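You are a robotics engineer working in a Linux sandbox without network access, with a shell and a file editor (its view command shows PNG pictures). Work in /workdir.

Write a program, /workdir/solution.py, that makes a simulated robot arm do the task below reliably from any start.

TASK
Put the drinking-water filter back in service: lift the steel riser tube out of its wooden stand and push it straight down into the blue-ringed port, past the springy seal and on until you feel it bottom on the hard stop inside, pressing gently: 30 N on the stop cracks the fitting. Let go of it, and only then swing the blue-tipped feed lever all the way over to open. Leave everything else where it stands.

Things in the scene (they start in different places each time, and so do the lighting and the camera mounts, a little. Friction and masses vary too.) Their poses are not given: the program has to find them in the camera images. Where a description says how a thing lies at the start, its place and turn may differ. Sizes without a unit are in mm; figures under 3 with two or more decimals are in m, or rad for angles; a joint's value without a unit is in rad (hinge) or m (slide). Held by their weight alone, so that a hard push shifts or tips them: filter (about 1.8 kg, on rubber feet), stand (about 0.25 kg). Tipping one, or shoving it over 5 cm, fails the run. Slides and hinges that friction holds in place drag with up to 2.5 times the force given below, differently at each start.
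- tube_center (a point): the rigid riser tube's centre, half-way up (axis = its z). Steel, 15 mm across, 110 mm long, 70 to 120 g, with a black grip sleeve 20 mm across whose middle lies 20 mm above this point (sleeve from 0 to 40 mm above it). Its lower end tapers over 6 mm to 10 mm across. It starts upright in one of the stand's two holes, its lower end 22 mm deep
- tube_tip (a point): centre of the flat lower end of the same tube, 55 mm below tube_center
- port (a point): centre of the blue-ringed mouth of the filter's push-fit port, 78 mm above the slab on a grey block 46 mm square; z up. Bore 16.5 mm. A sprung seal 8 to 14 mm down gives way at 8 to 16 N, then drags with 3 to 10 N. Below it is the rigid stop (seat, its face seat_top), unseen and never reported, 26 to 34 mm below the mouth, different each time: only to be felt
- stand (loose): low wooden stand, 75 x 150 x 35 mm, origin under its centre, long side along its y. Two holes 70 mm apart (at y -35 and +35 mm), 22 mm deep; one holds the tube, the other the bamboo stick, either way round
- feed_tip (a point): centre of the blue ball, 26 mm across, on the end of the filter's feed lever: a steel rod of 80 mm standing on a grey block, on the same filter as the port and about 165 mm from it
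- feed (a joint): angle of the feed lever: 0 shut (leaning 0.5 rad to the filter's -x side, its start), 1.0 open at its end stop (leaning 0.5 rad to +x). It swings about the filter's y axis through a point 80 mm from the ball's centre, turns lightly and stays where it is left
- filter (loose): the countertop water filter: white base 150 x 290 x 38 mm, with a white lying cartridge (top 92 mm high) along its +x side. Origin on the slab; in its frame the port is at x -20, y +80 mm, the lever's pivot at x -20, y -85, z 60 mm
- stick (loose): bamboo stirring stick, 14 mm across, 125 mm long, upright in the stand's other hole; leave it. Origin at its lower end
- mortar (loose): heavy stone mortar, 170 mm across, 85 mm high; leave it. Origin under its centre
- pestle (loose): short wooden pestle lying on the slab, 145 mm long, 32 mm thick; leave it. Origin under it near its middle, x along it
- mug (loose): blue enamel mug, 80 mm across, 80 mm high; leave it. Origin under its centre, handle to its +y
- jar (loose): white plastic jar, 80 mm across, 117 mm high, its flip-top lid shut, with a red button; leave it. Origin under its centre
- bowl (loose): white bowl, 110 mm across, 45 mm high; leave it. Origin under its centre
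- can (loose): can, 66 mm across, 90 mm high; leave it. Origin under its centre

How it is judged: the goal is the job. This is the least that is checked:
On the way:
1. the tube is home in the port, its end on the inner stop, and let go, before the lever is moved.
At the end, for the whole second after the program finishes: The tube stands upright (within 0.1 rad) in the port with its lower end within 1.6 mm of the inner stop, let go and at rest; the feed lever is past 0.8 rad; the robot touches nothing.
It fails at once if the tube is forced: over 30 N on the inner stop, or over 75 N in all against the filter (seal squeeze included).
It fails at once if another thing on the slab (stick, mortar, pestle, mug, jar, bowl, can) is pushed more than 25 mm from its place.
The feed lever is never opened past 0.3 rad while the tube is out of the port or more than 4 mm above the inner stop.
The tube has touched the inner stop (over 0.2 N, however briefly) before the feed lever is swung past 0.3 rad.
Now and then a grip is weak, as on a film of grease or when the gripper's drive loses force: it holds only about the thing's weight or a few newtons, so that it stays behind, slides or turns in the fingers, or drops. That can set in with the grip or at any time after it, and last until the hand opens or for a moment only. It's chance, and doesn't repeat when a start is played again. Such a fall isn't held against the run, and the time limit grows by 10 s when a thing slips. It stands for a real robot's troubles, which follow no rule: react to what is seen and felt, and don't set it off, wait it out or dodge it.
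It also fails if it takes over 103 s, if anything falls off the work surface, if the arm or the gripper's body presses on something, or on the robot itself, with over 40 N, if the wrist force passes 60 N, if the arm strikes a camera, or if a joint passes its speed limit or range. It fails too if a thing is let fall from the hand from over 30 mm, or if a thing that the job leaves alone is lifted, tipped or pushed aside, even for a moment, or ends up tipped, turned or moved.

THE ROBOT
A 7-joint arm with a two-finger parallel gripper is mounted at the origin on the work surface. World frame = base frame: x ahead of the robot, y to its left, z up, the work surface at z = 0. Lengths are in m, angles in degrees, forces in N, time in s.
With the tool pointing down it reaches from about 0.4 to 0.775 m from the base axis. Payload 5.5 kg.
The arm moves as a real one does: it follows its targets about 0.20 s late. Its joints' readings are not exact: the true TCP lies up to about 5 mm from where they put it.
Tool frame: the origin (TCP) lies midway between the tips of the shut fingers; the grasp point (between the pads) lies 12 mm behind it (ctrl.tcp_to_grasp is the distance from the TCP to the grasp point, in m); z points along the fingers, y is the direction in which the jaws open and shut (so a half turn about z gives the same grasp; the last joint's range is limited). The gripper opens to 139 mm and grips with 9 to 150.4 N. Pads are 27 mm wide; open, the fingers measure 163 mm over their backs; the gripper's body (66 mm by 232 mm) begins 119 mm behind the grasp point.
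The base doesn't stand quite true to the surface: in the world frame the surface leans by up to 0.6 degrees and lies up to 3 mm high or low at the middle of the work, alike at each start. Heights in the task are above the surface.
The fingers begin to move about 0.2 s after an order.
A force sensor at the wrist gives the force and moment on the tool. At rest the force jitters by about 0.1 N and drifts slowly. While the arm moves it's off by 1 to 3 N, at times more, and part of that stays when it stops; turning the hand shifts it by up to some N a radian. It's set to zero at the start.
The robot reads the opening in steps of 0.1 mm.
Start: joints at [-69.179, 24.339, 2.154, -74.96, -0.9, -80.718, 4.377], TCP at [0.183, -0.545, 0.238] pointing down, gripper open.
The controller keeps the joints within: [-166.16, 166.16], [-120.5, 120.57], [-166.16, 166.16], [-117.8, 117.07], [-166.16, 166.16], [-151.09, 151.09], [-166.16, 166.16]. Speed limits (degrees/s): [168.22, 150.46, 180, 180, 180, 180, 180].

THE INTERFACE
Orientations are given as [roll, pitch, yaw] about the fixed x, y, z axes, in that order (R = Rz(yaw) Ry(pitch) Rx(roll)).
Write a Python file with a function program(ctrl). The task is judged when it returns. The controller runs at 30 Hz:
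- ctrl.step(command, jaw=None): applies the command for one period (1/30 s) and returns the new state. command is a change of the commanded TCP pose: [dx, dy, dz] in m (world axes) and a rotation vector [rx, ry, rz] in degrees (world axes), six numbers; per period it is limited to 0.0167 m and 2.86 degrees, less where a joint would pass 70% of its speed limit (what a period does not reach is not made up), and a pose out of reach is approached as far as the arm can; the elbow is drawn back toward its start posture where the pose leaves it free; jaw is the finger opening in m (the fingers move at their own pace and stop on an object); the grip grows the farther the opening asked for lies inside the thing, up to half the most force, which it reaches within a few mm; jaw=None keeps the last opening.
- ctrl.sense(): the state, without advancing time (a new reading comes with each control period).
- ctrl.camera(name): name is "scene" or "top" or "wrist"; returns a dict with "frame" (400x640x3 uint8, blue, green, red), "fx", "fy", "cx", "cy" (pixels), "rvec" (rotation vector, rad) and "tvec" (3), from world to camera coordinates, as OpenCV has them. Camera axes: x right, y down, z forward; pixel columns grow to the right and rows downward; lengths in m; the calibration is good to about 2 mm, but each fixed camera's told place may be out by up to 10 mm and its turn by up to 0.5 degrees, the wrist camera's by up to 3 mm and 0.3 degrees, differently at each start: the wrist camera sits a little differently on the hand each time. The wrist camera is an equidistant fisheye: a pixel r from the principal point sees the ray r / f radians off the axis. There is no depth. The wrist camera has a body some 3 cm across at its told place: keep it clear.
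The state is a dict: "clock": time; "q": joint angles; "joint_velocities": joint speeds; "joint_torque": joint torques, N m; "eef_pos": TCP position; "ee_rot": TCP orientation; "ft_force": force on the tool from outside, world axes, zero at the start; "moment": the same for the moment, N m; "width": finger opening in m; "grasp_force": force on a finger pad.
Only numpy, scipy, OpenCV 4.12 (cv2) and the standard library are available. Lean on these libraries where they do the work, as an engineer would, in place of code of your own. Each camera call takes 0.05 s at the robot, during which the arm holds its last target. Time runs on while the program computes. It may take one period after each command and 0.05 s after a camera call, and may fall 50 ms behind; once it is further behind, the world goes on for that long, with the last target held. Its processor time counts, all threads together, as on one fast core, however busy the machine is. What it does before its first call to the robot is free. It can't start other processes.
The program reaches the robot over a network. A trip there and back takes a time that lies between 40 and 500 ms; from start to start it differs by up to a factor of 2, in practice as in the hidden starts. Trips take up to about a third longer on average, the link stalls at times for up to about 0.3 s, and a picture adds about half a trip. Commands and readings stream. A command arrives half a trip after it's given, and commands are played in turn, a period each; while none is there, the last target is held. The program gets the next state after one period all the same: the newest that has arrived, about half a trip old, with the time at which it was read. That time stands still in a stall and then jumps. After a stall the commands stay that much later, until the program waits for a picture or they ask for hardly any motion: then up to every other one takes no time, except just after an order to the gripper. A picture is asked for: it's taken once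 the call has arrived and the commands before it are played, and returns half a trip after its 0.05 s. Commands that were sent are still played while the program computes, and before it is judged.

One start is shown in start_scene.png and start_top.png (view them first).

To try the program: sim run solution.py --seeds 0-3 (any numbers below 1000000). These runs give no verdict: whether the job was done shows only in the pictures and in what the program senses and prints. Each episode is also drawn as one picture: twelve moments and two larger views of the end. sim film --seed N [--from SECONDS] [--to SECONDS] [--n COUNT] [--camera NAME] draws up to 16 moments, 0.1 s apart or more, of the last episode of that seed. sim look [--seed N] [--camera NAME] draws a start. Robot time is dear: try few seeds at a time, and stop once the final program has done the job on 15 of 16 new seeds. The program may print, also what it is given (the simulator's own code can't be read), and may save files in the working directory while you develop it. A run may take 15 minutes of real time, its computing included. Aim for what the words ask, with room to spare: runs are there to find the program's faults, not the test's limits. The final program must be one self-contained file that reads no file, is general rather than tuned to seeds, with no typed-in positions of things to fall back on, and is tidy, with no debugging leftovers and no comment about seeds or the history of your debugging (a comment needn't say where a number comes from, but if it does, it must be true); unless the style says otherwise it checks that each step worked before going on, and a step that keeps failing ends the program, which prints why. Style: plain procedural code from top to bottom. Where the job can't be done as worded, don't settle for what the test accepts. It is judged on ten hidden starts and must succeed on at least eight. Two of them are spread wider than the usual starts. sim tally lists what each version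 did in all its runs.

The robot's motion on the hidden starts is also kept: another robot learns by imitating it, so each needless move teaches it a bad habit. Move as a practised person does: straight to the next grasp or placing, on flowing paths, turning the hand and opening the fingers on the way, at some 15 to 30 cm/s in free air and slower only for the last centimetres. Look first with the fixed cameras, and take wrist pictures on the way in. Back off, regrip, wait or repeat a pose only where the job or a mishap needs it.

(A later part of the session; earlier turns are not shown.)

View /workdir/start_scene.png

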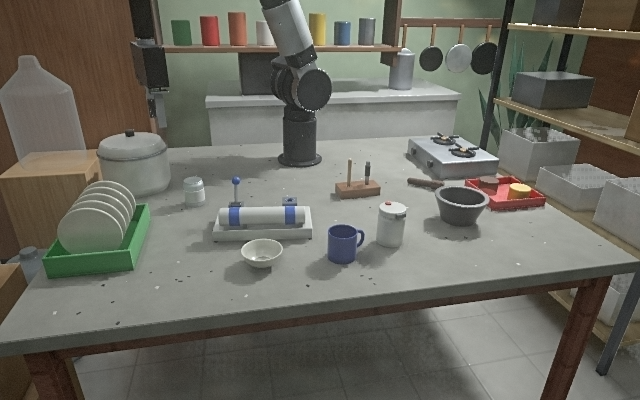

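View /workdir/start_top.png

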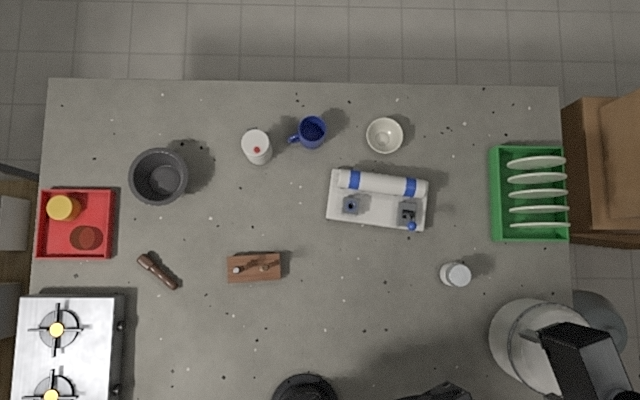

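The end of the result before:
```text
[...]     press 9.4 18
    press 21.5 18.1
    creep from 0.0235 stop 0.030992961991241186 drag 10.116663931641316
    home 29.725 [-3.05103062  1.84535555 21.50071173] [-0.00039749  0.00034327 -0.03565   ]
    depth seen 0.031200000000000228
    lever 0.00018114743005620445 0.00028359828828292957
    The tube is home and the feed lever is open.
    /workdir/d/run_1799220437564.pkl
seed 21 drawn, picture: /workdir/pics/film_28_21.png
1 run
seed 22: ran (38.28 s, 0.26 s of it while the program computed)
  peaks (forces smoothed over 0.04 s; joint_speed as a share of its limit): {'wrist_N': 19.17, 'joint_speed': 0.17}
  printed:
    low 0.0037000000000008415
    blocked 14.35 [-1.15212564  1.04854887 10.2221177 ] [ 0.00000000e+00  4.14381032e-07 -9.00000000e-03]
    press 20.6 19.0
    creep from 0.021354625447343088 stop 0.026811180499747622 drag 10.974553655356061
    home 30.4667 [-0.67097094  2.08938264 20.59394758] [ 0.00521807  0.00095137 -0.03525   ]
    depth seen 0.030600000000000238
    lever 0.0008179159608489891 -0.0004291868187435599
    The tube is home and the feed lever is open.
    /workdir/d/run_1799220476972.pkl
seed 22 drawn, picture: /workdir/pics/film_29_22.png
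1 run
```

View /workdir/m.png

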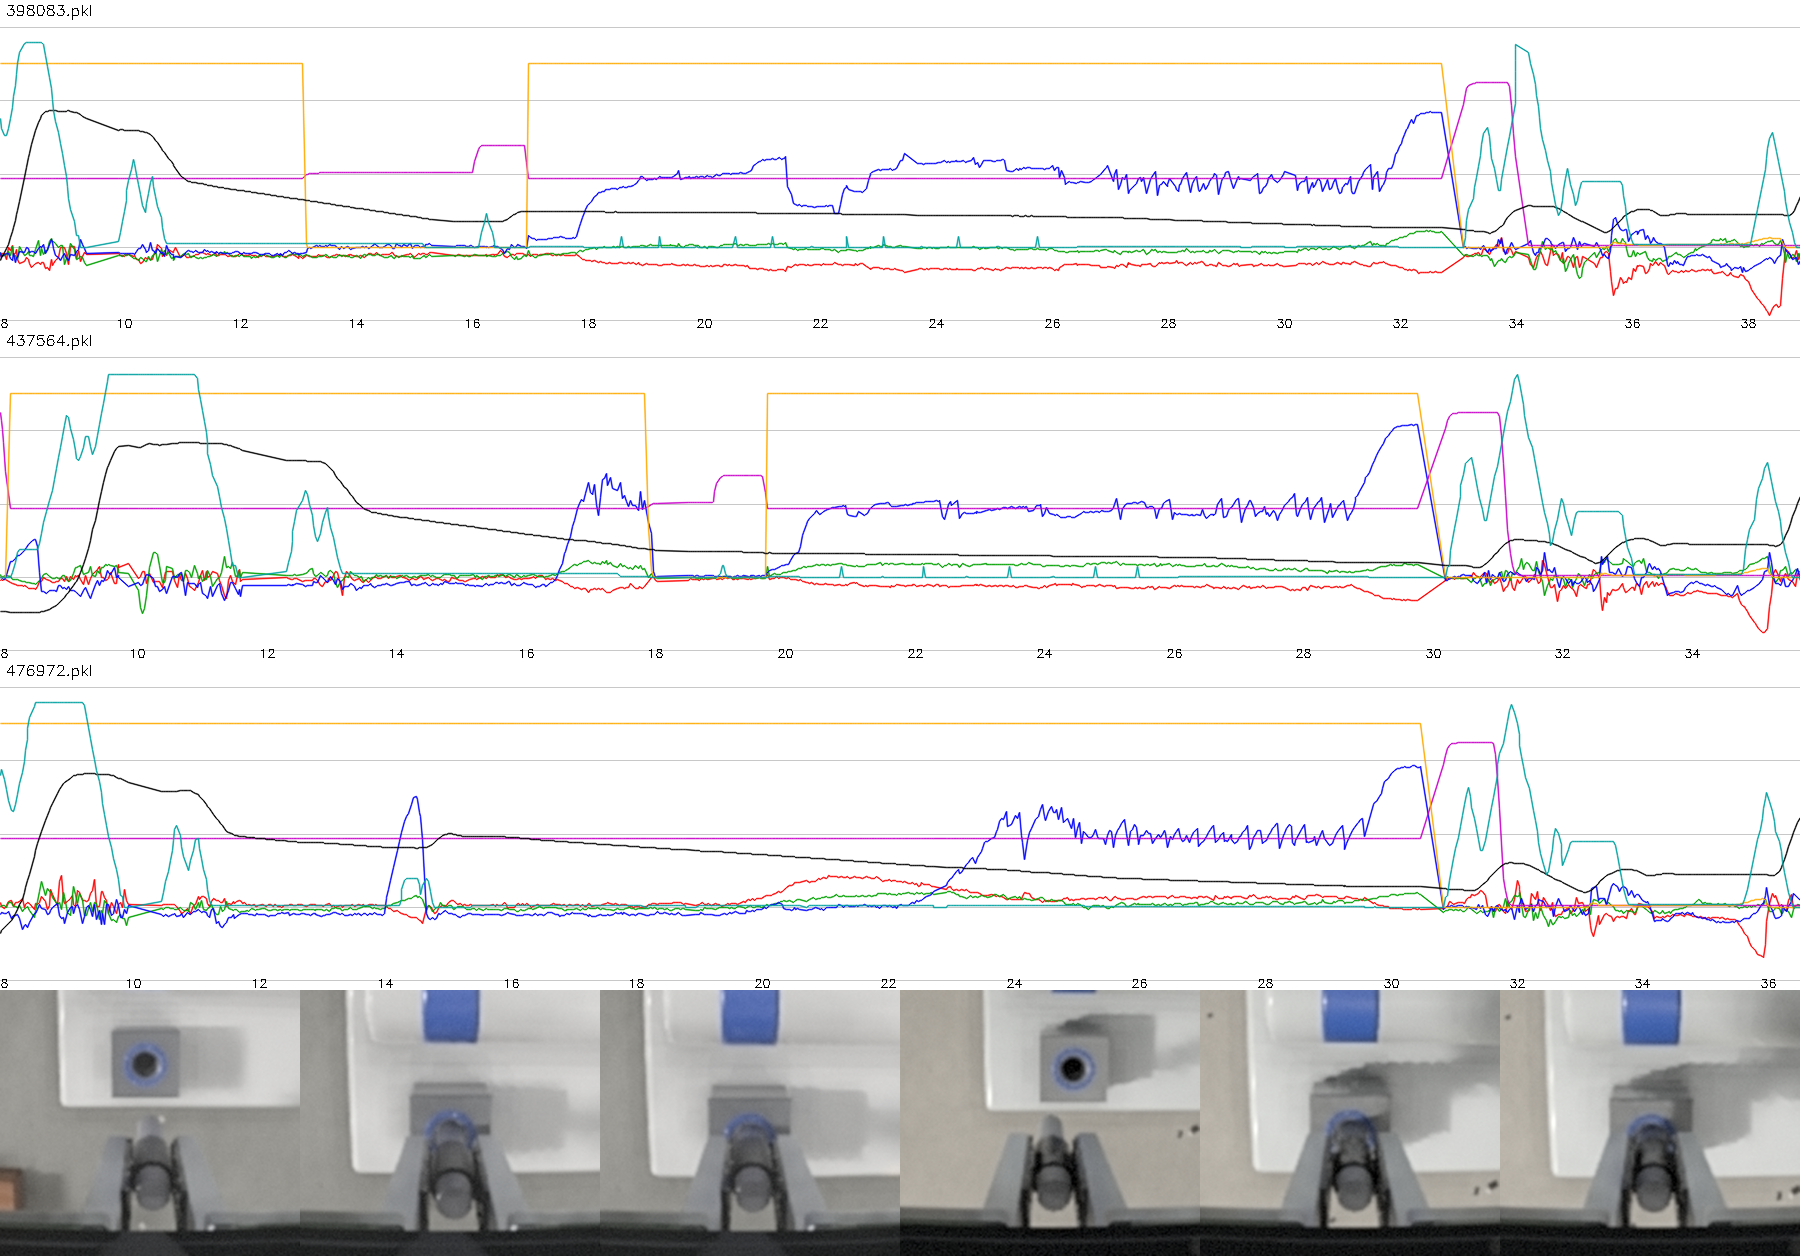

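```bash
cd /workdir; cp solution.py v3.py; cat -n solution.py | sed -n 1,420p
```

```bash
cd /workdir; cat -n solution.py | sed -n '421,$p'; sim tally
```

```text
     1	"""Seat the riser tube in the filter's port, then swing the feed lever open.
     2	
     3	Lengths are in m, angles in rad and forces in N. The fixed cameras give a rough
     4	layout, wrist pictures refine it, and the stops are found by feel. A tube that
     5	slips is gripped afresh; one that drops is picked up and stood upright again.
     6	"""
     7	import itertools
     8	from types import SimpleNamespace
     9	
    10	import cv2
    11	import numpy as np
    12	from scipy.interpolate import BSpline
    13	from scipy.spatial.transform import Rotation
    14	
    15	cv2.setNumThreads(1)
    16	
    17	DT = 1 / 30
    18	UP = np.array([0.0, 0.0, 1.0])
    19	TRIES = 4
    20	
    21	# The arm: shoulder height, wrist to TCP, and the span allowed from shoulder to wrist.
    22	SHOULDER, HAND_LENGTH, SPAN = 0.324, 0.448, (0.455, 0.820)
    23	
    24	# The filter in its own frame.
    25	PORT = np.array([-0.020, 0.080, 0.078])
    26	PIVOT = np.array([-0.020, -0.085, 0.060])
    27	BANDS = np.array([[0.053, 0.080, 0.080], [0.053, -0.080, 0.080]])
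    28	FEEDS = np.linspace(0, 1, 11)
    29	BALL_ARC = PIVOT + 0.080 * np.stack([np.sin(FEEDS - 0.5), 0 * FEEDS, np.cos(FEEDS - 0.5)], -1)
    30	BALL_SHUT = BALL_ARC[0]
    31	BALL_RADIUS = 0.013
    32	
    33	# The tube. Its collar is the black upper face of the grip sleeve.
    34	TIP_TO_COLLAR = 0.095
    35	COLLAR_IN_STAND = 0.035 - 0.022 + TIP_TO_COLLAR
    36	TCP_TO_COLLAR = 0.032
    37	HANG = TIP_TO_COLLAR - TCP_TO_COLLAR
    38	
    39	# A lying tube is gripped with the hand leaning by TILT, and is upright at -TILT.
    40	TILT = np.pi / 4
    41	
    42	# Finger openings, and the pad force of a sound grip.
    43	JAW_OPEN = 0.045
    44	JAW_EASED = 0.028
    45	JAW_GRIP = 0.008
    46	JAW_EMPTY = 0.012
    47	FIRM_GRIP = 45
    48	
    49	# Speeds. The stop is stiff and is felt about half a second late, hence the creep.
    50	CRUISE = 0.28
    51	ACCEL = 0.45
    52	ENTRY = 0.006
    53	CREEP = 0.0015
    54	TOUCH_LEVER = 0.0035
    55	TOUCH_SLAB = 0.002
    56	STIFFNESS = 14000
    57	
    58	
    59	class Failed(Exception):
    60	    """A step that could not be completed."""
    61	
    62	
    63	# ---------------------------------------------------------------- geometry
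    64	
    65	def unit(v):
    66	    return v / np.linalg.norm(v)
    67	
    68	
    69	def rot_z(yaw):
    70	    return Rotation.from_euler("z", yaw).as_matrix()
    71	
    72	
    73	def heading(v):
    74	    return np.arctan2(v[1], v[0])
    75	
    76	
    77	def at_height(point, z):
    78	    return np.array([point[0], point[1], z])
    79	
    80	
    81	def level(yaw):
    82	    return np.array([np.cos(yaw), np.sin(yaw), 0.0])
    83	
    84	
    85	def outward(yaw, place, period=np.pi):
    86	    """The equivalent of yaw that points most nearly away from the base at a place."""
    87	    return yaw - period * np.round((yaw - heading(place)) / period)
    88	
    89	
    90	def hand_rotation(aim):
    91	    """The hand for aim = (lean, yaw). It points down, its camera toward yaw, and leans that way."""
    92	    return Rotation.from_euler("xyz", [np.pi, *aim])
    93	
    94	
    95	def reachable(tcp, aim):
    96	    wrist = tcp - hand_rotation(aim).apply([0, 0, HAND_LENGTH])
    97	    span = np.linalg.norm(wrist - SHOULDER * UP, axis=-1)
    98	    return (span > SPAN[0]) & (span < SPAN[1])
    99	
   100	
   101	# ---------------------------------------------------------------- pictures
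   102	
   103	def shoot(ctrl, name):
   104	    shot = ctrl.camera(name)
   105	    R = Rotation.from_rotvec(np.ravel(shot["rvec"])).as_matrix()
   106	    frame = shot["frame"].astype(np.float32)
   107	    blue, _, red = cv2.split(frame)
   108	    warmth = (red - blue) / (red + blue + 20)
   109	    return SimpleNamespace(
   110	        R=R, eye=-R.T @ np.ravel(shot["tvec"]), fisheye=name == "wrist",
   111	        focal=np.array([shot["fx"], shot["fy"]]), centre=np.array([shot["cx"], shot["cy"]]),
   112	        colour=np.log(frame + 10), light=np.log(cv2.cvtColor(frame, cv2.COLOR_BGR2GRAY) + 10),
   113	        warmth=warmth - np.median(warmth[60:260:4, 120:520:4]))
   114	
   115	
   116	def project(pic, points):
   117	    p = (points - pic.eye) @ pic.R.T
   118	    if pic.fisheye:
   119	        r = np.maximum(np.hypot(p[..., 0], p[..., 1]), 1e-9)
   120	        scale = np.arctan2(r, p[..., 2]) / r
   121	    else:
   122	        scale = 1 / p[..., 2]
   123	    return pic.centre + pic.focal * scale[..., None] * p[..., :2]
   124	
   125	
   126	def on_level(pic, pixel, z):
   127	    """The point at height z seen at a pixel of a fixed camera."""
   128	    ray = np.append((pixel - pic.centre) / pic.focal, 1) @ pic.R
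   129	    return pic.eye + ray * (z - pic.eye[2]) / ray[2]
   130	
   131	
   132	def sample(pic, image, points):
   133	    """Values of an image at a two-dimensional array of world points."""
   134	    pixels = project(pic, points).astype(np.float32)
   135	    return cv2.remap(image, pixels, None, cv2.INTER_LINEAR, borderMode=cv2.BORDER_REPLICATE)
   136	
   137	
   138	def offsets(half, step):
   139	    """A square grid of level offsets."""
   140	    n = round(half / step)
   141	    x, y = np.mgrid[-n:n + 1, -n:n + 1] * step
   142	    return np.stack([x, y, np.zeros_like(x)], -1)
   143	
   144	
   145	def box(grid, yaw, along, across):
   146	    """Mask of the offsets within a range along yaw and a range of distance to either side."""
   147	    x, y = grid @ level(yaw), np.abs(grid @ level(yaw + np.pi / 2))
   148	    return (x >= along[0]) & (x <= along[1]) & (y >= across[0]) & (y <= across[1])
   149	
   150	
   151	def mean_under(view, mask):
   152	    return cv2.filter2D(view, -1, np.float32(mask / mask.sum()))
   153	
   154	
   155	def contrast(view, plus, minus):
   156	    """At each place in a view, the mean under one mask less the mean under another."""
   157	    return cv2.filter2D(view, -1, np.float32(plus / plus.sum() - minus / minus.sum()))
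   158	
   159	
   160	def work_area(z, step):
   161	    x, y = np.meshgrid(np.arange(0.10, 0.90, step), np.arange(-0.65, 0.65, step), indexing="ij")
   162	    return np.stack([x, y, np.full_like(x, z)], -1)
   163	
   164	
   165	def best(score, grid):
   166	    index = np.unravel_index(np.argmax(score), score.shape)
   167	    return grid[index], score[index]
   168	
   169	
   170	def find_filter(top):
   171	    """Origin and yaw of the filter, from its two blue bands and its blue ball."""
   172	    blue = cv2.morphologyEx(np.uint8(top.warmth < -0.2), cv2.MORPH_CLOSE, np.ones((3, 3), np.uint8))
   173	    _, _, stats, centres = cv2.connectedComponentsWithStats(blue)
   174	    area = stats[:, cv2.CC_STAT_AREA]
   175	    bands = [on_level(top, c, BANDS[0, 2]) for c in centres[(area > 50) & (area < 350)]]
   176	    balls = [on_level(top, c, BALL_SHUT[2]) for c in centres[(area > 15) & (area < 120)]]
   177	    model = np.vstack([BANDS, BALL_SHUT])
   178	    least, pose = 0.015, None
   179	    for pair, ball in itertools.product(itertools.permutations(bands, 2), balls):
   180	        seen = np.array([*pair, ball])
   181	        yaw = np.angle(np.vdot((model - model.mean(0)) @ [1, 1j, 0], seen @ [1, 1j, 0]))
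   182	        origins = seen - model @ rot_z(yaw).T
   183	        misfit = np.abs(origins - origins.mean(0)).max()
   184	        if misfit < least:
   185	            least, pose = misfit, (origins.mean(0), yaw)
   186	    return pose
   187	
   188	
   189	def find_stand(top):
   190	    """Origin and yaw of the stand: a wood-coloured rectangle."""
   191	    grid, near = work_area(0.030, 0.005), offsets(0.105, 0.005)
   192	    wood = sample(top, np.clip(top.warmth / 0.18, 0, 1), grid)
   193	    most, pose = 0.4, None
   194	    for yaw in np.radians(np.arange(-90, 90, 6)):
   195	        outside = (np.abs(near @ rot_z(yaw))[..., :2] - [0.0375, 0.075]).max(-1)
   196	        origin, score = best(contrast(wood, outside < 0, abs(outside - 0.011) < 0.008), grid)
   197	        if score > most:
   198	            most, pose = score, (at_height(origin, 0), yaw)
   199	    return pose
   200	
   201	
   202	def sort_holes(scene, origin, yaw):
   203	    """The stand's holes, the tube's first: a dark bar stands in it and a tan one in the other."""
   204	    holes = origin + np.outer([0.035, -0.035], rot_z(yaw)[:, 1])
   205	    across = at_height(scene.R[0], 0)
   206	    shifts = np.array([a * across + b * UP for a in np.arange(-0.036, 0.037, 0.002)
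   207	                       for b in np.arange(-0.020, 0.021, 0.005)])
   208	    column = shifts[:, None] + np.outer(np.linspace(0.074, 0.102, 6), UP)
   209	    dark, tan = [], []
   210	    for hole in holes:
   211	        left, middle, right = (sample(scene, scene.light, hole + column + side * across).mean(1)
   212	                               for side in (-0.018, 0, 0.018))
   213	        dark.append((left + right) / 2 - middle)
   214	        tan.append(4 * sample(scene, scene.warmth, hole + column + 0.020 * UP).mean(1))
   215	    first, second = np.minimum(dark[0], tan[1]).max(), np.minimum(dark[1], tan[0]).max()
   216	    return holes if first > second else holes[::-1]
   217	
   218	
   219	def finger_shift(pic, tcp, hand, width):
   220	    """How far along the jaws' axis the fingers appear from their told place."""
   221	    z, y = np.meshgrid(np.arange(-0.065, -0.015, 0.002), np.arange(-0.045, 0.045, 0.0002), indexing="ij")
   222	    strip = sample(pic, pic.colour, tcp + np.stack([np.full_like(y, 0.012), y, z], -1) @ hand.T)
   223	    edge = np.minimum(np.linalg.norm(strip[:, 8:] - strip[:, :-8], axis=2), 0.4).mean(0)
   224	    shifts = np.arange(-0.006, 0.006, 0.0001)
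   225	    score = 0
   226	    for face in (0.0015, 0.0118):
   227	        half = width / 2 + face + np.linspace(-0.0016, 0.0016, 17)
   228	        left, right = (np.interp(shifts[:, None] + side * half, y[0, 4:-4], edge) for side in (-1, 1))
   229	        score = score + np.sqrt(left * right).max(1)
   230	    return shifts[np.argmax(score)]
   231	
   232	
   233	def collar_score(pic, centres, spread):
   234	    """How much darker than both its neighbours the collar's near arc is, for each centre."""
   235	    angles = heading(pic.eye - centres.mean(0)) + np.linspace(-spread, spread, 21)
   236	    arc = np.stack([np.cos(angles), np.sin(angles), 0 * angles], -1)
   237	    inner, ring, outer = (sample(pic, pic.light, centres[:, None] + radius * arc)
   238	                          for radius in (0.0063, 0.0088, 0.0113))
   239	    return (np.minimum(inner, outer) - ring + 0.5 * ((inner + outer) / 2 - ring)).mean(1)
   240	
   241	
   242	def find_standing_tube(pic, guess):
   243	    """The collar of the tube in the stand: a grey spot on the wood, then its dark ring."""
   244	    step = 0.001
   245	    grid = at_height(guess, COLLAR_IN_STAND) + offsets(0.050, step)
   246	    wood = sample(pic, np.clip(pic.warmth / 0.2, 0, 1), grid)
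   247	    radius = np.linalg.norm(offsets(0.018, step), axis=-1)
   248	    score = contrast(wood, abs(radius - 0.015) < 0.002, radius < 0.008)
   249	    spot, grey = best(score[15:-15, 15:-15], grid[15:-15, 15:-15])
   250	    if grey < 0.45:
   251	        return None
   252	    centres = (spot + offsets(0.005, 0.0002)).reshape(-1, 3)
   253	    collar, dark = best(collar_score(pic, centres, 1.9), centres)
   254	    return collar if dark > 0.15 else None
   255	
   256	
   257	def find_collar_height(pic, axis, low, high):
   258	    """Height of the collar of an upright tube whose axis is known."""
   259	    across = np.outer(np.linspace(-0.002, 0.002, 9), level(heading(pic.eye - axis) + np.pi / 2))
   260	    centres = (at_height(axis, 0) + across[:, None] + np.outer(np.arange(low, high, 0.0003), UP)).reshape(-1, 3)
   261	    centre, score = best(collar_score(pic, centres, 0.8), centres)
   262	    return centre[2] if score > 0.15 else None
   263	
   264	
   265	def find_blue(pic, guess, radii, surround, least):
   266	    """Centre of a level blue ring or disc near a guess; radii and surround are (inner, outer)."""
   267	    step = 0.0004
   268	    grid = guess + offsets(0.047, step)
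   269	    radius = np.linalg.norm(offsets(surround[1], step), axis=-1)
   270	    score = contrast(sample(pic, np.clip(-pic.warmth, 0, 0.3), grid),
   271	                     (radius >= radii[0]) & (radius < radii[1]),
   272	                     (radius >= surround[0]) & (radius < surround[1]))
   273	    centre, blue = best(score[45:-45, 45:-45], grid[45:-45, 45:-45])
   274	    return centre if blue > least else None
   275	
   276	
   277	def find_port(pic, guess):
   278	    return find_blue(pic, guess, (0.0108, 0.0132), (0.0151, 0.0175), 0.035)
   279	
   280	
   281	def find_ball(pic, guess):
   282	    return find_blue(pic, guess, (0, BALL_RADIUS), (BALL_RADIUS, 0.018), 0.1)
   283	
   284	
   285	def find_fallen_tube(before, top):
   286	    """Sleeve centre and yaw (tip to top) of a lying tube, from what is new in the top picture."""
   287	    grid, near = work_area(0.010, 0.003), offsets(0.099, 0.003)
   288	    change = top.light - before.light
   289	    change = np.clip(sample(top, change - np.median(change), grid), -0.6, 0.6)
   290	    most, pose = 0.2, None
   291	    for yaw in np.radians(np.arange(0, 360, 10)):
   292	        dark = -mean_under(change, box(near, yaw, (-0.018, 0.018), (0, 0.008)))
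   293	        shaft = mean_under(np.abs(change), box(near, yaw, (-0.072, -0.025), (0, 0.008)))
   294	        around = box(near, yaw, (-0.090, 0.075), (0, 0.040)) & ~box(near, yaw, (-0.090, 0.040), (0, 0.022))
   295	        sleeve, score = best((dark + shaft - 3 * mean_under(np.abs(change), around))[20:], grid[20:])
   296	        if score > most:
   297	            most, pose = score, (sleeve, yaw)
   298	    return pose
   299	
   300	
   301	def find_lying_sleeve(pic, guess, rough_yaw):
   302	    """Sleeve centre and yaw of a lying tube seen closely: a dark block between two steel ends."""
   303	    grid, near = guess + offsets(0.105, 0.0015), offsets(0.072, 0.0015)
   304	    light = sample(pic, pic.light, grid)
   305	    inner = np.s_[48:-48, 48:-48]
   306	    most, pose = 0.1, None
   307	    for yaw in rough_yaw + np.radians(np.arange(-15, 16, 3)):
   308	        sleeve = box(near, yaw, (-0.019, 0.019), (0, 0.009))
   309	        ends = box(near, yaw, (-0.032, 0.032), (0, 0.006)) & ~box(near, yaw, (-0.021, 0.021), (0, 1))
   310	        sides = box(near, yaw, (-0.019, 0.019), (0.011, 0.017))
   311	        centre, score = best((contrast(light, ends, sleeve) + contrast(light, sides, sleeve))[inner], grid[inner])
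   312	        if score > most:
   313	            most, pose = score, (centre, yaw)
   314	    return pose
   315	
   316	
   317	def find_clearing(top, near_to, lean):
   318	    """Sleeve centre and yaw for laying the tube where the hand has room to lean over from lean to TILT."""
   319	    grid, near = work_area(0.050, 0.010), offsets(0.300, 0.010)
   320	    smooth = cv2.medianBlur(top.colour, 5)
   321	    outlines = cv2.morphologyEx(smooth, cv2.MORPH_GRADIENT, np.ones((3, 3))).max(2) > 0.15
   322	    clutter = sample(top, cv2.blur(np.float32(outlines | (np.abs(top.warmth) > 0.12)), (5, 5)), grid)
   323	    spots, bearing = grid - 0.050 * UP, np.arctan2(grid[..., 1], grid[..., 0])
   324	    least, pose = np.inf, None
   325	    for yaw in np.radians(np.arange(-120, 121, 15)):
   326	        room = box(near, yaw, (-0.100, 0.270), (0, 0.050)) | box(near, yaw, (0.040, 0.210), (0, 0.145))
   327	        fits = (np.abs(yaw - bearing) < 1.9) & (np.abs(bearing) < 0.9)
   328	        for angle in (lean, TILT):
   329	            fits &= reachable(spots, (angle, yaw)) & reachable(spots + 0.15 * UP, (angle, yaw))
   330	        cost = mean_under(clutter, room) + 0.01 * np.linalg.norm(grid - near_to, axis=-1)
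   331	        spot, gain = best(np.where(fits, -cost, -np.inf), grid)
   332	        if -gain < least:
   333	            least, pose = -gain, (at_height(spot, 0.010), yaw)
   334	    return pose
   335	
   336	
   337	# ---------------------------------------------------------------- motion
   338	
   339	def connect(ctrl):
   340	    """The arm's commanded pose and latest reading, and its camera's told place on the hand."""
   341	    pic = shoot(ctrl, "wrist")
   342	    state = ctrl.sense()
   343	    hand = Rotation.from_euler("xyz", state["ee_rot"], degrees=True)
   344	    pos, aim = np.array(state["eef_pos"]), np.radians([0, state["ee_rot"][2]])
   345	    return SimpleNamespace(ctrl=ctrl, state=state, pos=pos, aim=aim, hand=hand, start=(pos, aim),
   346	                           speed=0.0, jaw=None, camera_shift=0.0,
   347	                           camera_R=pic.R @ hand.as_matrix(), camera_at=hand.inv().apply(pic.eye - pos))
   348	
   349	
   350	def step(arm, pos, aim=None):
   351	    aim = arm.aim if aim is None else aim
   352	    hand = hand_rotation(aim)
   353	    turn = (hand * arm.hand.inv()).as_rotvec(degrees=True)
   354	    arm.state = arm.ctrl.step(np.concatenate([pos - arm.pos, turn]), arm.jaw)
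   355	    arm.speed = np.linalg.norm(pos - arm.pos) / DT
   356	    arm.pos, arm.aim, arm.hand = pos, aim, hand
   357	
   358	
   359	def hold(arm, seconds, until=None):
   360	    for _ in range(round(seconds / DT)):
   361	        step(arm, arm.pos)
   362	        if until and until(arm):
   363	            return True
   364	    return False
   365	
   366	
   367	def lift_into_reach(curve):
   368	    """Raise the upright hand's path where it comes so near the base that the elbow cannot fold."""
   369	    wrist = curve + (HAND_LENGTH - SHOULDER) * UP
   370	    least = min(SPAN[0], *np.linalg.norm(wrist[[0, -1]], axis=1))
   371	    needed = np.sqrt(np.maximum(least ** 2 - wrist[:, 0] ** 2 - wrist[:, 1] ** 2, 0))
   372	    curve[:, 2] += np.maximum(needed - wrist[:, 2], 0)
   373	
   374	
   375	def move(arm, points, aim=None, speed=CRUISE, end_speed=0.0, turning=(0, 1), abort=None):
   376	    """Follow a smooth curve guided by points, turning to aim over the given share of it.
   377	
   378	    Brakes and returns False once abort(arm) holds.
   379	    """
   380	    points = np.array([arm.pos, *points])
   381	    degree = min(2, len(points) - 1)
   382	    knots = np.r_[[0] * degree, np.linspace(0, 1, len(points) - degree + 1), [1] * degree]
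   383	    curve = BSpline(knots, points, degree)(np.linspace(0, 1, 400))
   384	    if arm.aim[0] == 0 and (aim is None or aim[0] == 0):
   385	        lift_into_reach(curve)
   386	    ds = np.maximum(np.linalg.norm(np.diff(curve, axis=0), axis=1), 1e-9)
   387	    s = np.r_[0, np.cumsum(ds)]
   388	    start = arm.aim
   389	    turn = np.zeros(2) if aim is None else aim - start
   390	    speed = min(speed, 0.7 * s[-1] * (turning[1] - turning[0]) / max(np.linalg.norm(turn), 1e-9))
   391	
   392	    bend = np.linalg.norm(np.gradient(np.gradient(curve, s, axis=0), s, axis=0), axis=1)
   393	    cap = np.minimum(speed ** 2, 2 * ACCEL / np.maximum(bend, 1e-9))
   394	    cap[0], cap[-1] = arm.speed ** 2, end_speed ** 2
   395	    v = np.sqrt((cap + 2 * ACCEL * np.abs(s[:, None] - s)).min(1))
   396	    t = np.r_[0, np.cumsum(2 * ds / (v[1:] + v[:-1]))]
   397	    travel = np.interp(np.linspace(0, t[-1], int(t[-1] / DT) + 2)[1:], t, s)
   398	
   399	    done, pace, aborted = 0.0, 0.0, False
   400	    for planned in travel:
   401	        pace = min(planned - done, pace - 3 * ACCEL * DT ** 2) if aborted else planned - done
   402	        if aborted and pace <= 0:
   403	            break
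   404	        done += pace
   405	        share = np.interp(done / s[-1], turning, [0, 1])
   406	        step(arm, np.array([np.interp(done, s, axis) for axis in curve.T]),
   407	             start + turn * share ** 2 * (3 - 2 * share))
   408	        aborted = aborted or bool(abort and abort(arm))
   409	    return not aborted
   410	
   411	
   412	def round_base(start, goal):
   413	    """Guide points of a way between two places that bows out around the robot's base."""
   414	    shares = np.linspace(0, 1, 2 + int(abs(heading(goal) - heading(start)) / 0.45))[1:-1]
   415	    points = [start + share * (goal - start) for share in shares]
   416	    return [p + max(0, 0.44 - np.hypot(p[0], p[1])) * unit(at_height(p, 0)) for p in points]
   417	
   418	
   419	def look(arm, calibrate=False):
   420	    """A wrist picture, its pose corrected for the camera's sideways shift on the hand."""
```

```text
   421	    hold(arm, 0.15)
   422	    pic = shoot(arm.ctrl, "wrist")
   423	    arm.state = arm.ctrl.sense()
   424	    if np.linalg.norm(arm.state["eef_pos"] - arm.pos) > 0.004:  # motion lost at the edge of reach
   425	        hold(arm, 0.5)
   426	        arm.pos = np.array(arm.state["eef_pos"])
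   427	        arm.hand = Rotation.from_euler("xyz", arm.state["ee_rot"], degrees=True)
   428	        print("resync")
   429	    hand = pic.R.T @ arm.camera_R
   430	    pic.tcp = pic.eye - hand @ arm.camera_at
   431	    if calibrate:
   432	        arm.camera_shift = finger_shift(pic, pic.tcp, hand, arm.state["width"])
   433	    pic.eye = pic.eye - arm.camera_shift * hand[:, 1]
   434	    return pic
   435	
   436	
   437	def force(arm):
   438	    return np.array(arm.state["ft_force"])
   439	
   440	
   441	def is_empty(arm):
   442	    return arm.state["width"] < JAW_EMPTY
   443	
   444	
   445	def is_firm(arm):
   446	    return arm.state["grasp_force"] > FIRM_GRIP and JAW_EMPTY < arm.state["width"] < 0.022
   447	
   448	
   449	def release(arm, opening):
   450	    arm.jaw = opening
   451	    if not hold(arm, 2.0, until=lambda a: a.state["width"] > 0.024):
   452	        raise Failed("the fingers do not open")
   453	
   454	
   455	def grip(arm):
   456	    """Close the fingers, afresh if the grip feels weak. False if the tube is not between them."""
   457	    hold(arm, 0.15)
   458	    for _ in range(TRIES):
   459	        arm.jaw = JAW_GRIP
   460	        hold(arm, 1.5, until=lambda a: is_firm(a) or is_empty(a))
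   461	        if not JAW_EMPTY < arm.state["width"] < 0.022:
   462	            return False
   463	        if is_firm(arm):
   464	            return True
   465	        release(arm, JAW_EASED)
   466	    raise Failed("the grip stays weak")
   467	
   468	
   469	def feel_along(arm, direction, speed, reach):
   470	    """Advance slowly until something pushes back. Returns the TCP's place there, or None."""
   471	    start, rest = arm.pos, None
   472	    while (arm.pos - start) @ direction < reach:
   473	        step(arm, arm.pos + speed * DT * direction)
   474	        if rest is None and (arm.state["eef_pos"] - start) @ direction > -0.002:
   475	            rest = force(arm)
   476	        if rest is not None and (rest - force(arm)) @ direction > 2.5:
   477	            return np.array(arm.state["eef_pos"])
   478	    return None
   479	
   480	
   481	# ---------------------------------------------------------------- fetching the tube
   482	
   483	def survey(ctrl):
   484	    """Rough places of the port, the ball, the tube and the stick."""
   485	    for _ in range(TRIES):
   486	        top = shoot(ctrl, "top")
   487	        filter_pose, stand_pose = find_filter(top), find_stand(top)
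   488	        if filter_pose and stand_pose:
   489	            origin, yaw = filter_pose
   490	            tube, stick = sort_holes(shoot(ctrl, "scene"), *stand_pose)
   491	            return SimpleNamespace(top=top, filter=filter_pose, stand_yaw=stand_pose[1], tube=tube, stick=stick,
   492	                                   port=origin + rot_z(yaw) @ PORT, ball=origin + rot_z(yaw) @ BALL_SHUT)
   493	    raise Failed("the top camera does not show the filter and the stand")
   494	
   495	
   496	def filter_yaw(layout):
   497	    return outward(heading(layout.ball - layout.port) - heading(BALL_SHUT - PORT), layout.port, 2 * np.pi)
   498	
   499	
   500	def sight_tube(arm, layout):
   501	    """Look down on the stand. Returns the collar of the tube, or None if neither hole holds it."""
   502	    yaw = outward(layout.stand_yaw, layout.tube)
   503	    view = at_height(layout.tube, 0.175) - 0.040 * level(yaw)
   504	    arm.jaw = JAW_OPEN
   505	    move(arm, [*round_base(arm.pos, view + 0.03 * UP), view], (0, yaw))
   506	    pic = look(arm, calibrate=True)
   507	    for tube, stick in itertools.permutations([layout.tube, layout.stick]):
   508	        collar = find_standing_tube(pic, tube)
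   509	        if collar is not None:
   510	            shift = at_height(collar - tube, 0)
   511	            layout.tube, layout.stick = tube + shift, stick + shift
   512	            return collar
   513	    return None
   514	
   515	
   516	def carry_from_stand(arm, layout, collar):
   517	    """Grip the sleeve and carry the tube, around the stick, to just short of the port."""
   518	    grasp = collar - TCP_TO_COLLAR * UP
   519	    move(arm, [collar + 0.045 * UP, collar, grasp], speed=0.2)
   520	    for _ in range(TRIES):
   521	        if not grip(arm):
   522	            return False
   523	        if move(arm, [grasp + 0.015 * UP], speed=0.04, end_speed=0.04, abort=lambda a: not is_firm(a)):
   524	            break
   525	        print("weak in stand")
   526	        release(arm, JAW_EASED)
   527	        move(arm, [grasp])
   528	    else:
   529	        raise Failed("the grip keeps weakening as the tube is lifted")
   530	    yaw = outward(filter_yaw(layout), layout.port)
   531	    view = layout.port + (HANG + 0.038) * UP - 0.034 * level(yaw)
   532	    height = HANG + 0.128
   533	    way = [arm.pos + 0.02 * UP, at_height(arm.pos, height)]
   534	    ahead = unit(at_height(view - arm.pos, 0))
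   535	    side = np.cross(UP, ahead)
   536	    to_stick = layout.stick - arm.pos
   537	    if to_stick @ ahead > 0 and abs(to_stick @ side) < 0.045:
   538	        way.append(at_height(layout.stick - np.copysign(0.055, to_stick @ side) * side, height))
   539	    way += [at_height(view - 0.06 * ahead, height), view]
   540	    return move(arm, way, (0, yaw), turning=(0.2, 1), abort=is_empty)
   541	
   542	
   543	def travel(arm, goal, aim, abort=None):
   544	    """Go up over everything on the slab, turning up there, and down on a goal."""
   545	    over_here, over_goal = at_height(arm.pos, 0.24), at_height(goal, 0.24)
   546	    way = [(arm.pos + over_here) / 2, over_here, *round_base(over_here, over_goal), over_goal,
   547	           (goal + over_goal) / 2, goal]
   548	    rise, fall = 0.24 - arm.pos[2], 0.24 - goal[2]
   549	    length = rise + np.linalg.norm(over_goal - over_here) + fall
   550	    return move(arm, way, aim, turning=(0.5 * rise / length, 1 - 0.6 * fall / length), abort=abort)
   551	
   552	
   553	def lying_aim(sleeve, yaw):
   554	    """The most upright hand that reaches a lying tube with its camera toward the tube's top."""
   555	    yaw = heading(sleeve) + np.clip(outward(yaw, sleeve, 2 * np.pi) - heading(sleeve), -2.55, 2.55)
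   556	    for lean in TILT * np.array([0, 1, -1, 2, 3]) / 3:
   557	        if reachable(sleeve, (lean, yaw)):
   558	            return lean, yaw
   559	    raise Failed("the fallen tube is out of reach")
   560	
   561	
   562	def grip_lying(arm, sleeve, aim):
   563	    """Feel for the surface beside the lying sleeve and grip just above it."""
   564	    above = sleeve - 0.017 * np.sin(aim[0]) * level(aim[1]) + (0.010 * abs(np.sin(aim[0])) - 0.004) * UP
   565	    move(arm, [above + 0.025 * UP, above + 0.010 * UP, above], aim, speed=0.15, end_speed=TOUCH_SLAB, turning=(0, 0.8))
   566	    surface = feel_along(arm, -UP, TOUCH_SLAB, 0.020)
   567	    print("surface", surface, above)
   568	    if surface is None:
   569	        return False
   570	    move(arm, [at_height(arm.pos, surface[2] + 0.0015)])
   571	    return grip(arm)
   572	
   573	
   574	def carry_from_slab(arm, layout):
   575	    """Find the fallen tube, stand it up in the hand, and carry it to just short of the port."""
   576	    travel(arm, *arm.start)
   577	    hold(arm, 0.3)
   578	    pose = find_fallen_tube(layout.top, shoot(arm.ctrl, "top"))
   579	    print("fallen", pose)
   580	    if pose is None:
   581	        raise Failed("the tube is lost from sight")
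   582	    sleeve, yaw = pose
   583	    if np.all(np.abs((sleeve - layout.filter[0]) @ rot_z(layout.filter[1]))[:2] < [0.070, 0.140]):
   584	        sleeve = sleeve + 0.038 * UP
   585	    aim = lying_aim(sleeve, yaw)
   586	    travel(arm, sleeve - hand_rotation(aim).apply([0.030, 0, 0.160]), aim)
   587	    pose = find_lying_sleeve(look(arm), sleeve, yaw)
   588	    print("close", pose, aim)
   589	    if pose is None:
   590	        return False
   591	    sleeve, (lean, yaw) = pose[0], lying_aim(*pose)
   592	    if not grip_lying(arm, sleeve, (lean, yaw)):
   593	        return False
   594	
   595	    if lean < TILT - 0.01:
   596	        spot, yaw = find_clearing(layout.top, sleeve, lean)
   597	        print("clearing", spot, yaw, arm.state["clock"])
   598	        offset = rot_z(yaw - arm.aim[1]) @ (arm.pos - sleeve)
   599	        if not travel(arm, spot + offset + 0.005 * UP, (lean, yaw), abort=is_empty):
   600	            return False
   601	        release(arm, 0.034)
   602	        move(arm, [spot + 0.030 * UP], (TILT, yaw))
   603	        if not grip_lying(arm, spot, (TILT, yaw)):
   604	            return False
   605	
   606	    yaw = filter_yaw(layout) - np.pi / 2
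   607	    view = layout.port + (HANG + 0.038) * UP - 0.034 * level(yaw) - 0.060 * level(filter_yaw(layout))
   608	    return travel(arm, view, (-TILT, yaw), abort=is_empty)
   609	
   610	
   611	# ---------------------------------------------------------------- seating the tube
   612	
   613	def sight_port(arm, layout):
   614	    """Refine the filter's place. Returns the held tube's tip from the TCP, and whether it is sure.
   615	
   616	    In the picture a shift toward the camera looks like a slide down the fingers:
   617	    a small difference is taken for the first, anything beyond for the second.
   618	    """
   619	    for _ in range(TRIES):
   620	        pic = look(arm)
   621	        port, ball = find_port(pic, layout.port), find_ball(pic, layout.ball)
   622	        if port is None or ball is None:
   623	            continue
   624	        layout.port, layout.ball = port, ball
   625	        collar = find_collar_height(pic, pic.tcp, pic.tcp[2] - 0.020, pic.tcp[2] + 0.060)
   626	        low = 0 if collar is None else pic.tcp[2] + TCP_TO_COLLAR - collar
   627	        print("low", collar and low)
   628	        shift = np.clip(low, -0.005, 0.005)
   629	        tip = 0.3 * shift * unit(at_height(pic.eye - pic.tcp, 0)) - (HANG + low - shift) * UP
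   630	        return tip, collar is not None and abs(low) < 0.008 and arm.aim[0] == 0
   631	    raise Failed("the wrist camera does not show the port and the ball")
   632	
   633	
   634	def press(arm, rest, firm):
   635	    """Lean on a resistance: True if it bears the force firm, False if it gives way."""
   636	    last = -np.inf
   637	    while True:
   638	        caught_up = arm.state["clock"] + 0.6
   639	        hold(arm, 1.5, until=lambda a: a.state["clock"] > caught_up)
   640	        push = (force(arm) - rest)[2]
   641	        print("press", round(push, 1), round(firm, 1))
   642	        if push >= firm:
   643	            return True
   644	        if push < last + 1:
   645	            return False
   646	        last = push
   647	        step(arm, arm.pos - min(firm + 2 - push, 7) / STIFFNESS * UP)
   648	
   649	
   650	def push_home(arm, mouth, rest, speed):
   651	    """Push the tube down until it bottoms, giving way to side forces.
   652	
   653	    mouth is the TCP's height with the tip in the port's mouth and rest the force
   654	    reading out of contact. From a little past the seal it only creeps, and takes
   655	    for the stop what bears clearly more than the seal can.
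   656	    Returns "home", "blocked" or "slipped".
   657	    """
   658	    depths, pushes = [], []
   659	    creep_from = 0.0235
   660	    clock, stale = None, 0
   661	    while True:
   662	        felt = force(arm) - rest
   663	        push, side = felt[2], np.hypot(felt[0], felt[1])
   664	        depth = mouth - arm.state["eef_pos"][2]
   665	        stale = stale + 1 if arm.state["clock"] == clock else 0
   666	        clock = arm.state["clock"]
   667	        depths.append(depth)
   668	        pushes.append(push)
   669	        if push > 5.5:
   670	            creep_from = min(creep_from, depth + 0.0075)
   671	        creeping = speed == CREEP or mouth - arm.pos[2] > creep_from
   672	
   673	        if depth > 0.041 or (depth > 0.021 and not is_firm(arm)) or (depth > 0.023 and max(pushes) < 5.5 and speed > CREEP):
   674	            return "slipped"
   675	        if (depth < 0.004 and push > 7 + 2 * side) or (push > 24 and not creeping) or side > 15:
   676	            return "blocked"
   677	        if creeping:
   678	            behind = depth - np.array(depths)
   679	            window = (behind > 0.0005) & (behind < 0.0025)
   680	            drag = np.median(np.array(pushes)[window]) if window.any() else 0
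   681	            if np.mean(pushes[-2:]) > drag + 4 and press(arm, rest, max(drag + 8, 18)):
   682	                print("creep from", creep_from, "stop", depth, "drag", drag)
   683	                return "home" if depth > 0.018 else "blocked"
   684	
   685	        down = 0 if stale > 1 else CREEP if creeping or side > 4.5 else speed
   686	        give = 0.0002 * np.sign(felt) * np.clip(np.abs(felt) - 1, 0, 6)
   687	        step(arm, arm.pos + DT * at_height(give, -down))
   688	
   689	
   690	def depth_seen(pic, layout):
   691	    """How deep the tube stands in the port, or None if its collar does not show."""
   692	    top = layout.port[2] + TIP_TO_COLLAR
   693	    collar = find_collar_height(pic, pic.tcp, top - 0.045, top + 0.005)
   694	    print("depth seen", collar and top - collar)
   695	    return None if collar is None else top - collar
   696	
   697	
   698	def seat_tube(arm, layout):
   699	    """Put the held tube into the port, push it home and let go. False if it was lost before."""
   700	    tip, sure = sight_port(arm, layout)
   701	    if is_empty(arm):
   702	        return False
   703	    rest = force(arm)
   704	    speed, gap = (ENTRY, 0.003) if sure else (ENTRY / 2, 0.007)
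   705	    entry = layout.port - tip + gap * UP
   706	    if not move(arm, [entry + 0.027 * UP, entry + 0.015 * UP, entry], end_speed=speed, abort=is_empty):
   707	        return False
   708	    mouth = layout.port[2] - tip[2]
   709	    nudges = iter([0.004, -0.004, 0.008, -0.008])
   710	    for _ in range(TRIES + 1):
   711	        outcome = push_home(arm, mouth, rest, speed)
   712	        print(outcome, arm.state["clock"], force(arm) - rest, arm.pos - entry)
   713	        if is_empty(arm):
   714	            return False
   715	        if outcome == "blocked":
   716	            speed = ENTRY / 2
   717	            move(arm, [at_height(arm.pos, entry[2]), at_height(arm.pos, entry[2] + 0.004),
   718	                       entry + next(nudges, 0) * level(arm.aim[1])], speed=0.04)
   719	            hold(arm, 0.6)
   720	            continue
   721	        arm.jaw = JAW_OPEN if outcome == "home" else arm.jaw
   722	        depth = depth_seen(look(arm), layout)
   723	        if outcome == "home" and (depth is None or depth > 0.018):
   724	            release(arm, JAW_OPEN)
   725	            return True
   726	        release(arm, JAW_EASED)
   727	        mouth = layout.port[2] + HANG
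   728	        move(arm, [at_height(arm.pos, mouth - (0.014 if depth is None else depth))])
   729	        if not grip(arm):
   730	            return False
   731	        speed = CREEP
   732	    raise Failed("the tube does not go home in the port")
   733	
   734	
   735	# ---------------------------------------------------------------- the lever
   736	
   737	def open_lever(arm, layout):
   738	    """Back away from the tube, and roll the ball over to its end stop with the shut fingers."""
   739	    yaw = filter_yaw(layout)
   740	    aim, ahead = (0, outward(yaw, layout.port)), level(yaw)
   741	    balls = layout.ball + (BALL_ARC - BALL_SHUT) @ rot_z(yaw).T
   742	    arc = balls - (BALL_RADIUS + 0.012) * ahead + np.outer(BALL_RADIUS * FEEDS - 0.021, UP)
   743	    if arm.aim[0] != 0:
   744	        back = arm.pos - arm.hand.apply([0, 0, 0.05])
   745	        move(arm, [back, back + 0.06 * UP, at_height(layout.port, 0.21) - 0.05 * ahead], aim, turning=(0.3, 1))
   746	
   747	    def shut_when_clear(a):
   748	        if (a.pos - layout.port) @ ahead < -0.035:
   749	            a.jaw = 0.0
   750	
   751	    way = [arm.pos - 0.040 * ahead + 0.010 * UP, arm.pos - 0.070 * ahead + 0.020 * UP]
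   752	    for _ in range(TRIES):
   753	        move(arm, [*way, arc[0] - 0.030 * ahead + 0.010 * UP, arc[0] - 0.015 * ahead, arc[0]], aim,
   754	             end_speed=0.05, abort=shut_when_clear)
   755	        move(arm, [*arc[1:-1], arc[-1] - 0.004 * ahead], speed=0.09, end_speed=TOUCH_LEVER)
   756	        stop = feel_along(arm, ahead, TOUCH_LEVER, 0.013)
   757	        move(arm, [arm.pos - 0.020 * ahead, arm.pos - 0.030 * ahead + 0.050 * UP])
   758	        ball = find_ball(look(arm), balls[-1])
   759	        print("lever", stop is not None and (stop - arc[-1]) @ ahead, ball is not None and (ball - balls[-1]) @ ahead)
   760	        if ball is not None and np.linalg.norm(ball - balls[-1]) < 0.007:
   761	            return
   762	        way = [at_height(arc[0], arm.pos[2]) - 0.030 * ahead]
   763	    raise Failed("the feed lever does not stay open")
   764	
   765	
   766	def program(ctrl):
   767	    try:
   768	        layout = survey(ctrl)
   769	        arm = connect(ctrl)
   770	        may_stand = True
   771	        for _ in range(TRIES):
   772	            collar = sight_tube(arm, layout) if may_stand else None
   773	            carried = carry_from_slab(arm, layout) if collar is None else carry_from_stand(arm, layout, collar)
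   774	            if carried and seat_tube(arm, layout):
   775	                break
   776	            print("The tube slipped out of the fingers.")
   777	            may_stand = collar is not None and np.hypot(*(arm.pos - layout.tube)[:2]) < 0.2
   778	            release(arm, JAW_OPEN)
   779	            if arm.pos[2] < 0.175:
   780	                move(arm, [at_height(arm.pos, 0.18)])
   781	        else:
   782	            raise Failed("the tube keeps slipping out of the fingers")
   783	        open_lever(arm, layout)
   784	        print("The tube is home and the feed lever is open.")
   785	    except Failed as reason:
   786	        print("Stopped:", reason)
version 1, cap.py: 2 runs, on seeds 0-1; peak wrist force 0 N, highest fall 0 mm, largest shift of a thing to be left alone 0 mm
version 2, dev.py: 2 runs, on seeds 0-1; peak wrist force 2 N, highest fall 0 mm, largest shift of a thing to be left alone 0 mm
version 3, dev.py: 2 runs, on seeds 2-3; peak wrist force 31 N, highest fall 0 mm, largest shift of a thing to be left alone 3 mm
version 4, dev.py: 4 runs, on seeds 4-7; peak wrist force 22 N, highest fall 0 mm, largest shift of a thing to be left alone 0 mm
version 5, dev.py: 8 runs, on seeds 8-15; peak wrist force 24 N, highest fall 0 mm, largest shift of a thing to be left alone 0 mm
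version 6, dev.py: 4 runs, on seeds 16-19; peak wrist force 9 N, highest fall 91 mm, largest shift of a thing to be left alone 0 mm
version 7, dev.py: 2 runs, on seeds 17,19; peak wrist force 20 N, highest fall 145 mm, largest shift of a thing to be left alone 2 mm
version 8, dev.py: 1 runs, on seeds 17; peak wrist force 21 N, highest fall 1 mm, largest shift of a thing to be left alone 0 mm
version 9, dev.py: 1 runs, on seeds 17; peak wrist force 40 N, highest fall 78 mm, largest shift of a thing to be left alone 0 mm
version 10, dev.py: 1 runs, on seeds 20; peak wrist force 19 N, highest fall 0 mm, largest shift of a thing to be left alone 0 mm
version 11, dev.py: 1 runs, on seeds 21; peak wrist force 21 N, highest fall 0 mm, largest shift of a thing to be left alone 0 mm
version 12, dev.py: 1 runs, on seeds 22; peak wrist force 19 N, highest fall 0 mm, largest shift of a thing to be left alone 0 mm
The program as it stands hasn't run.
```

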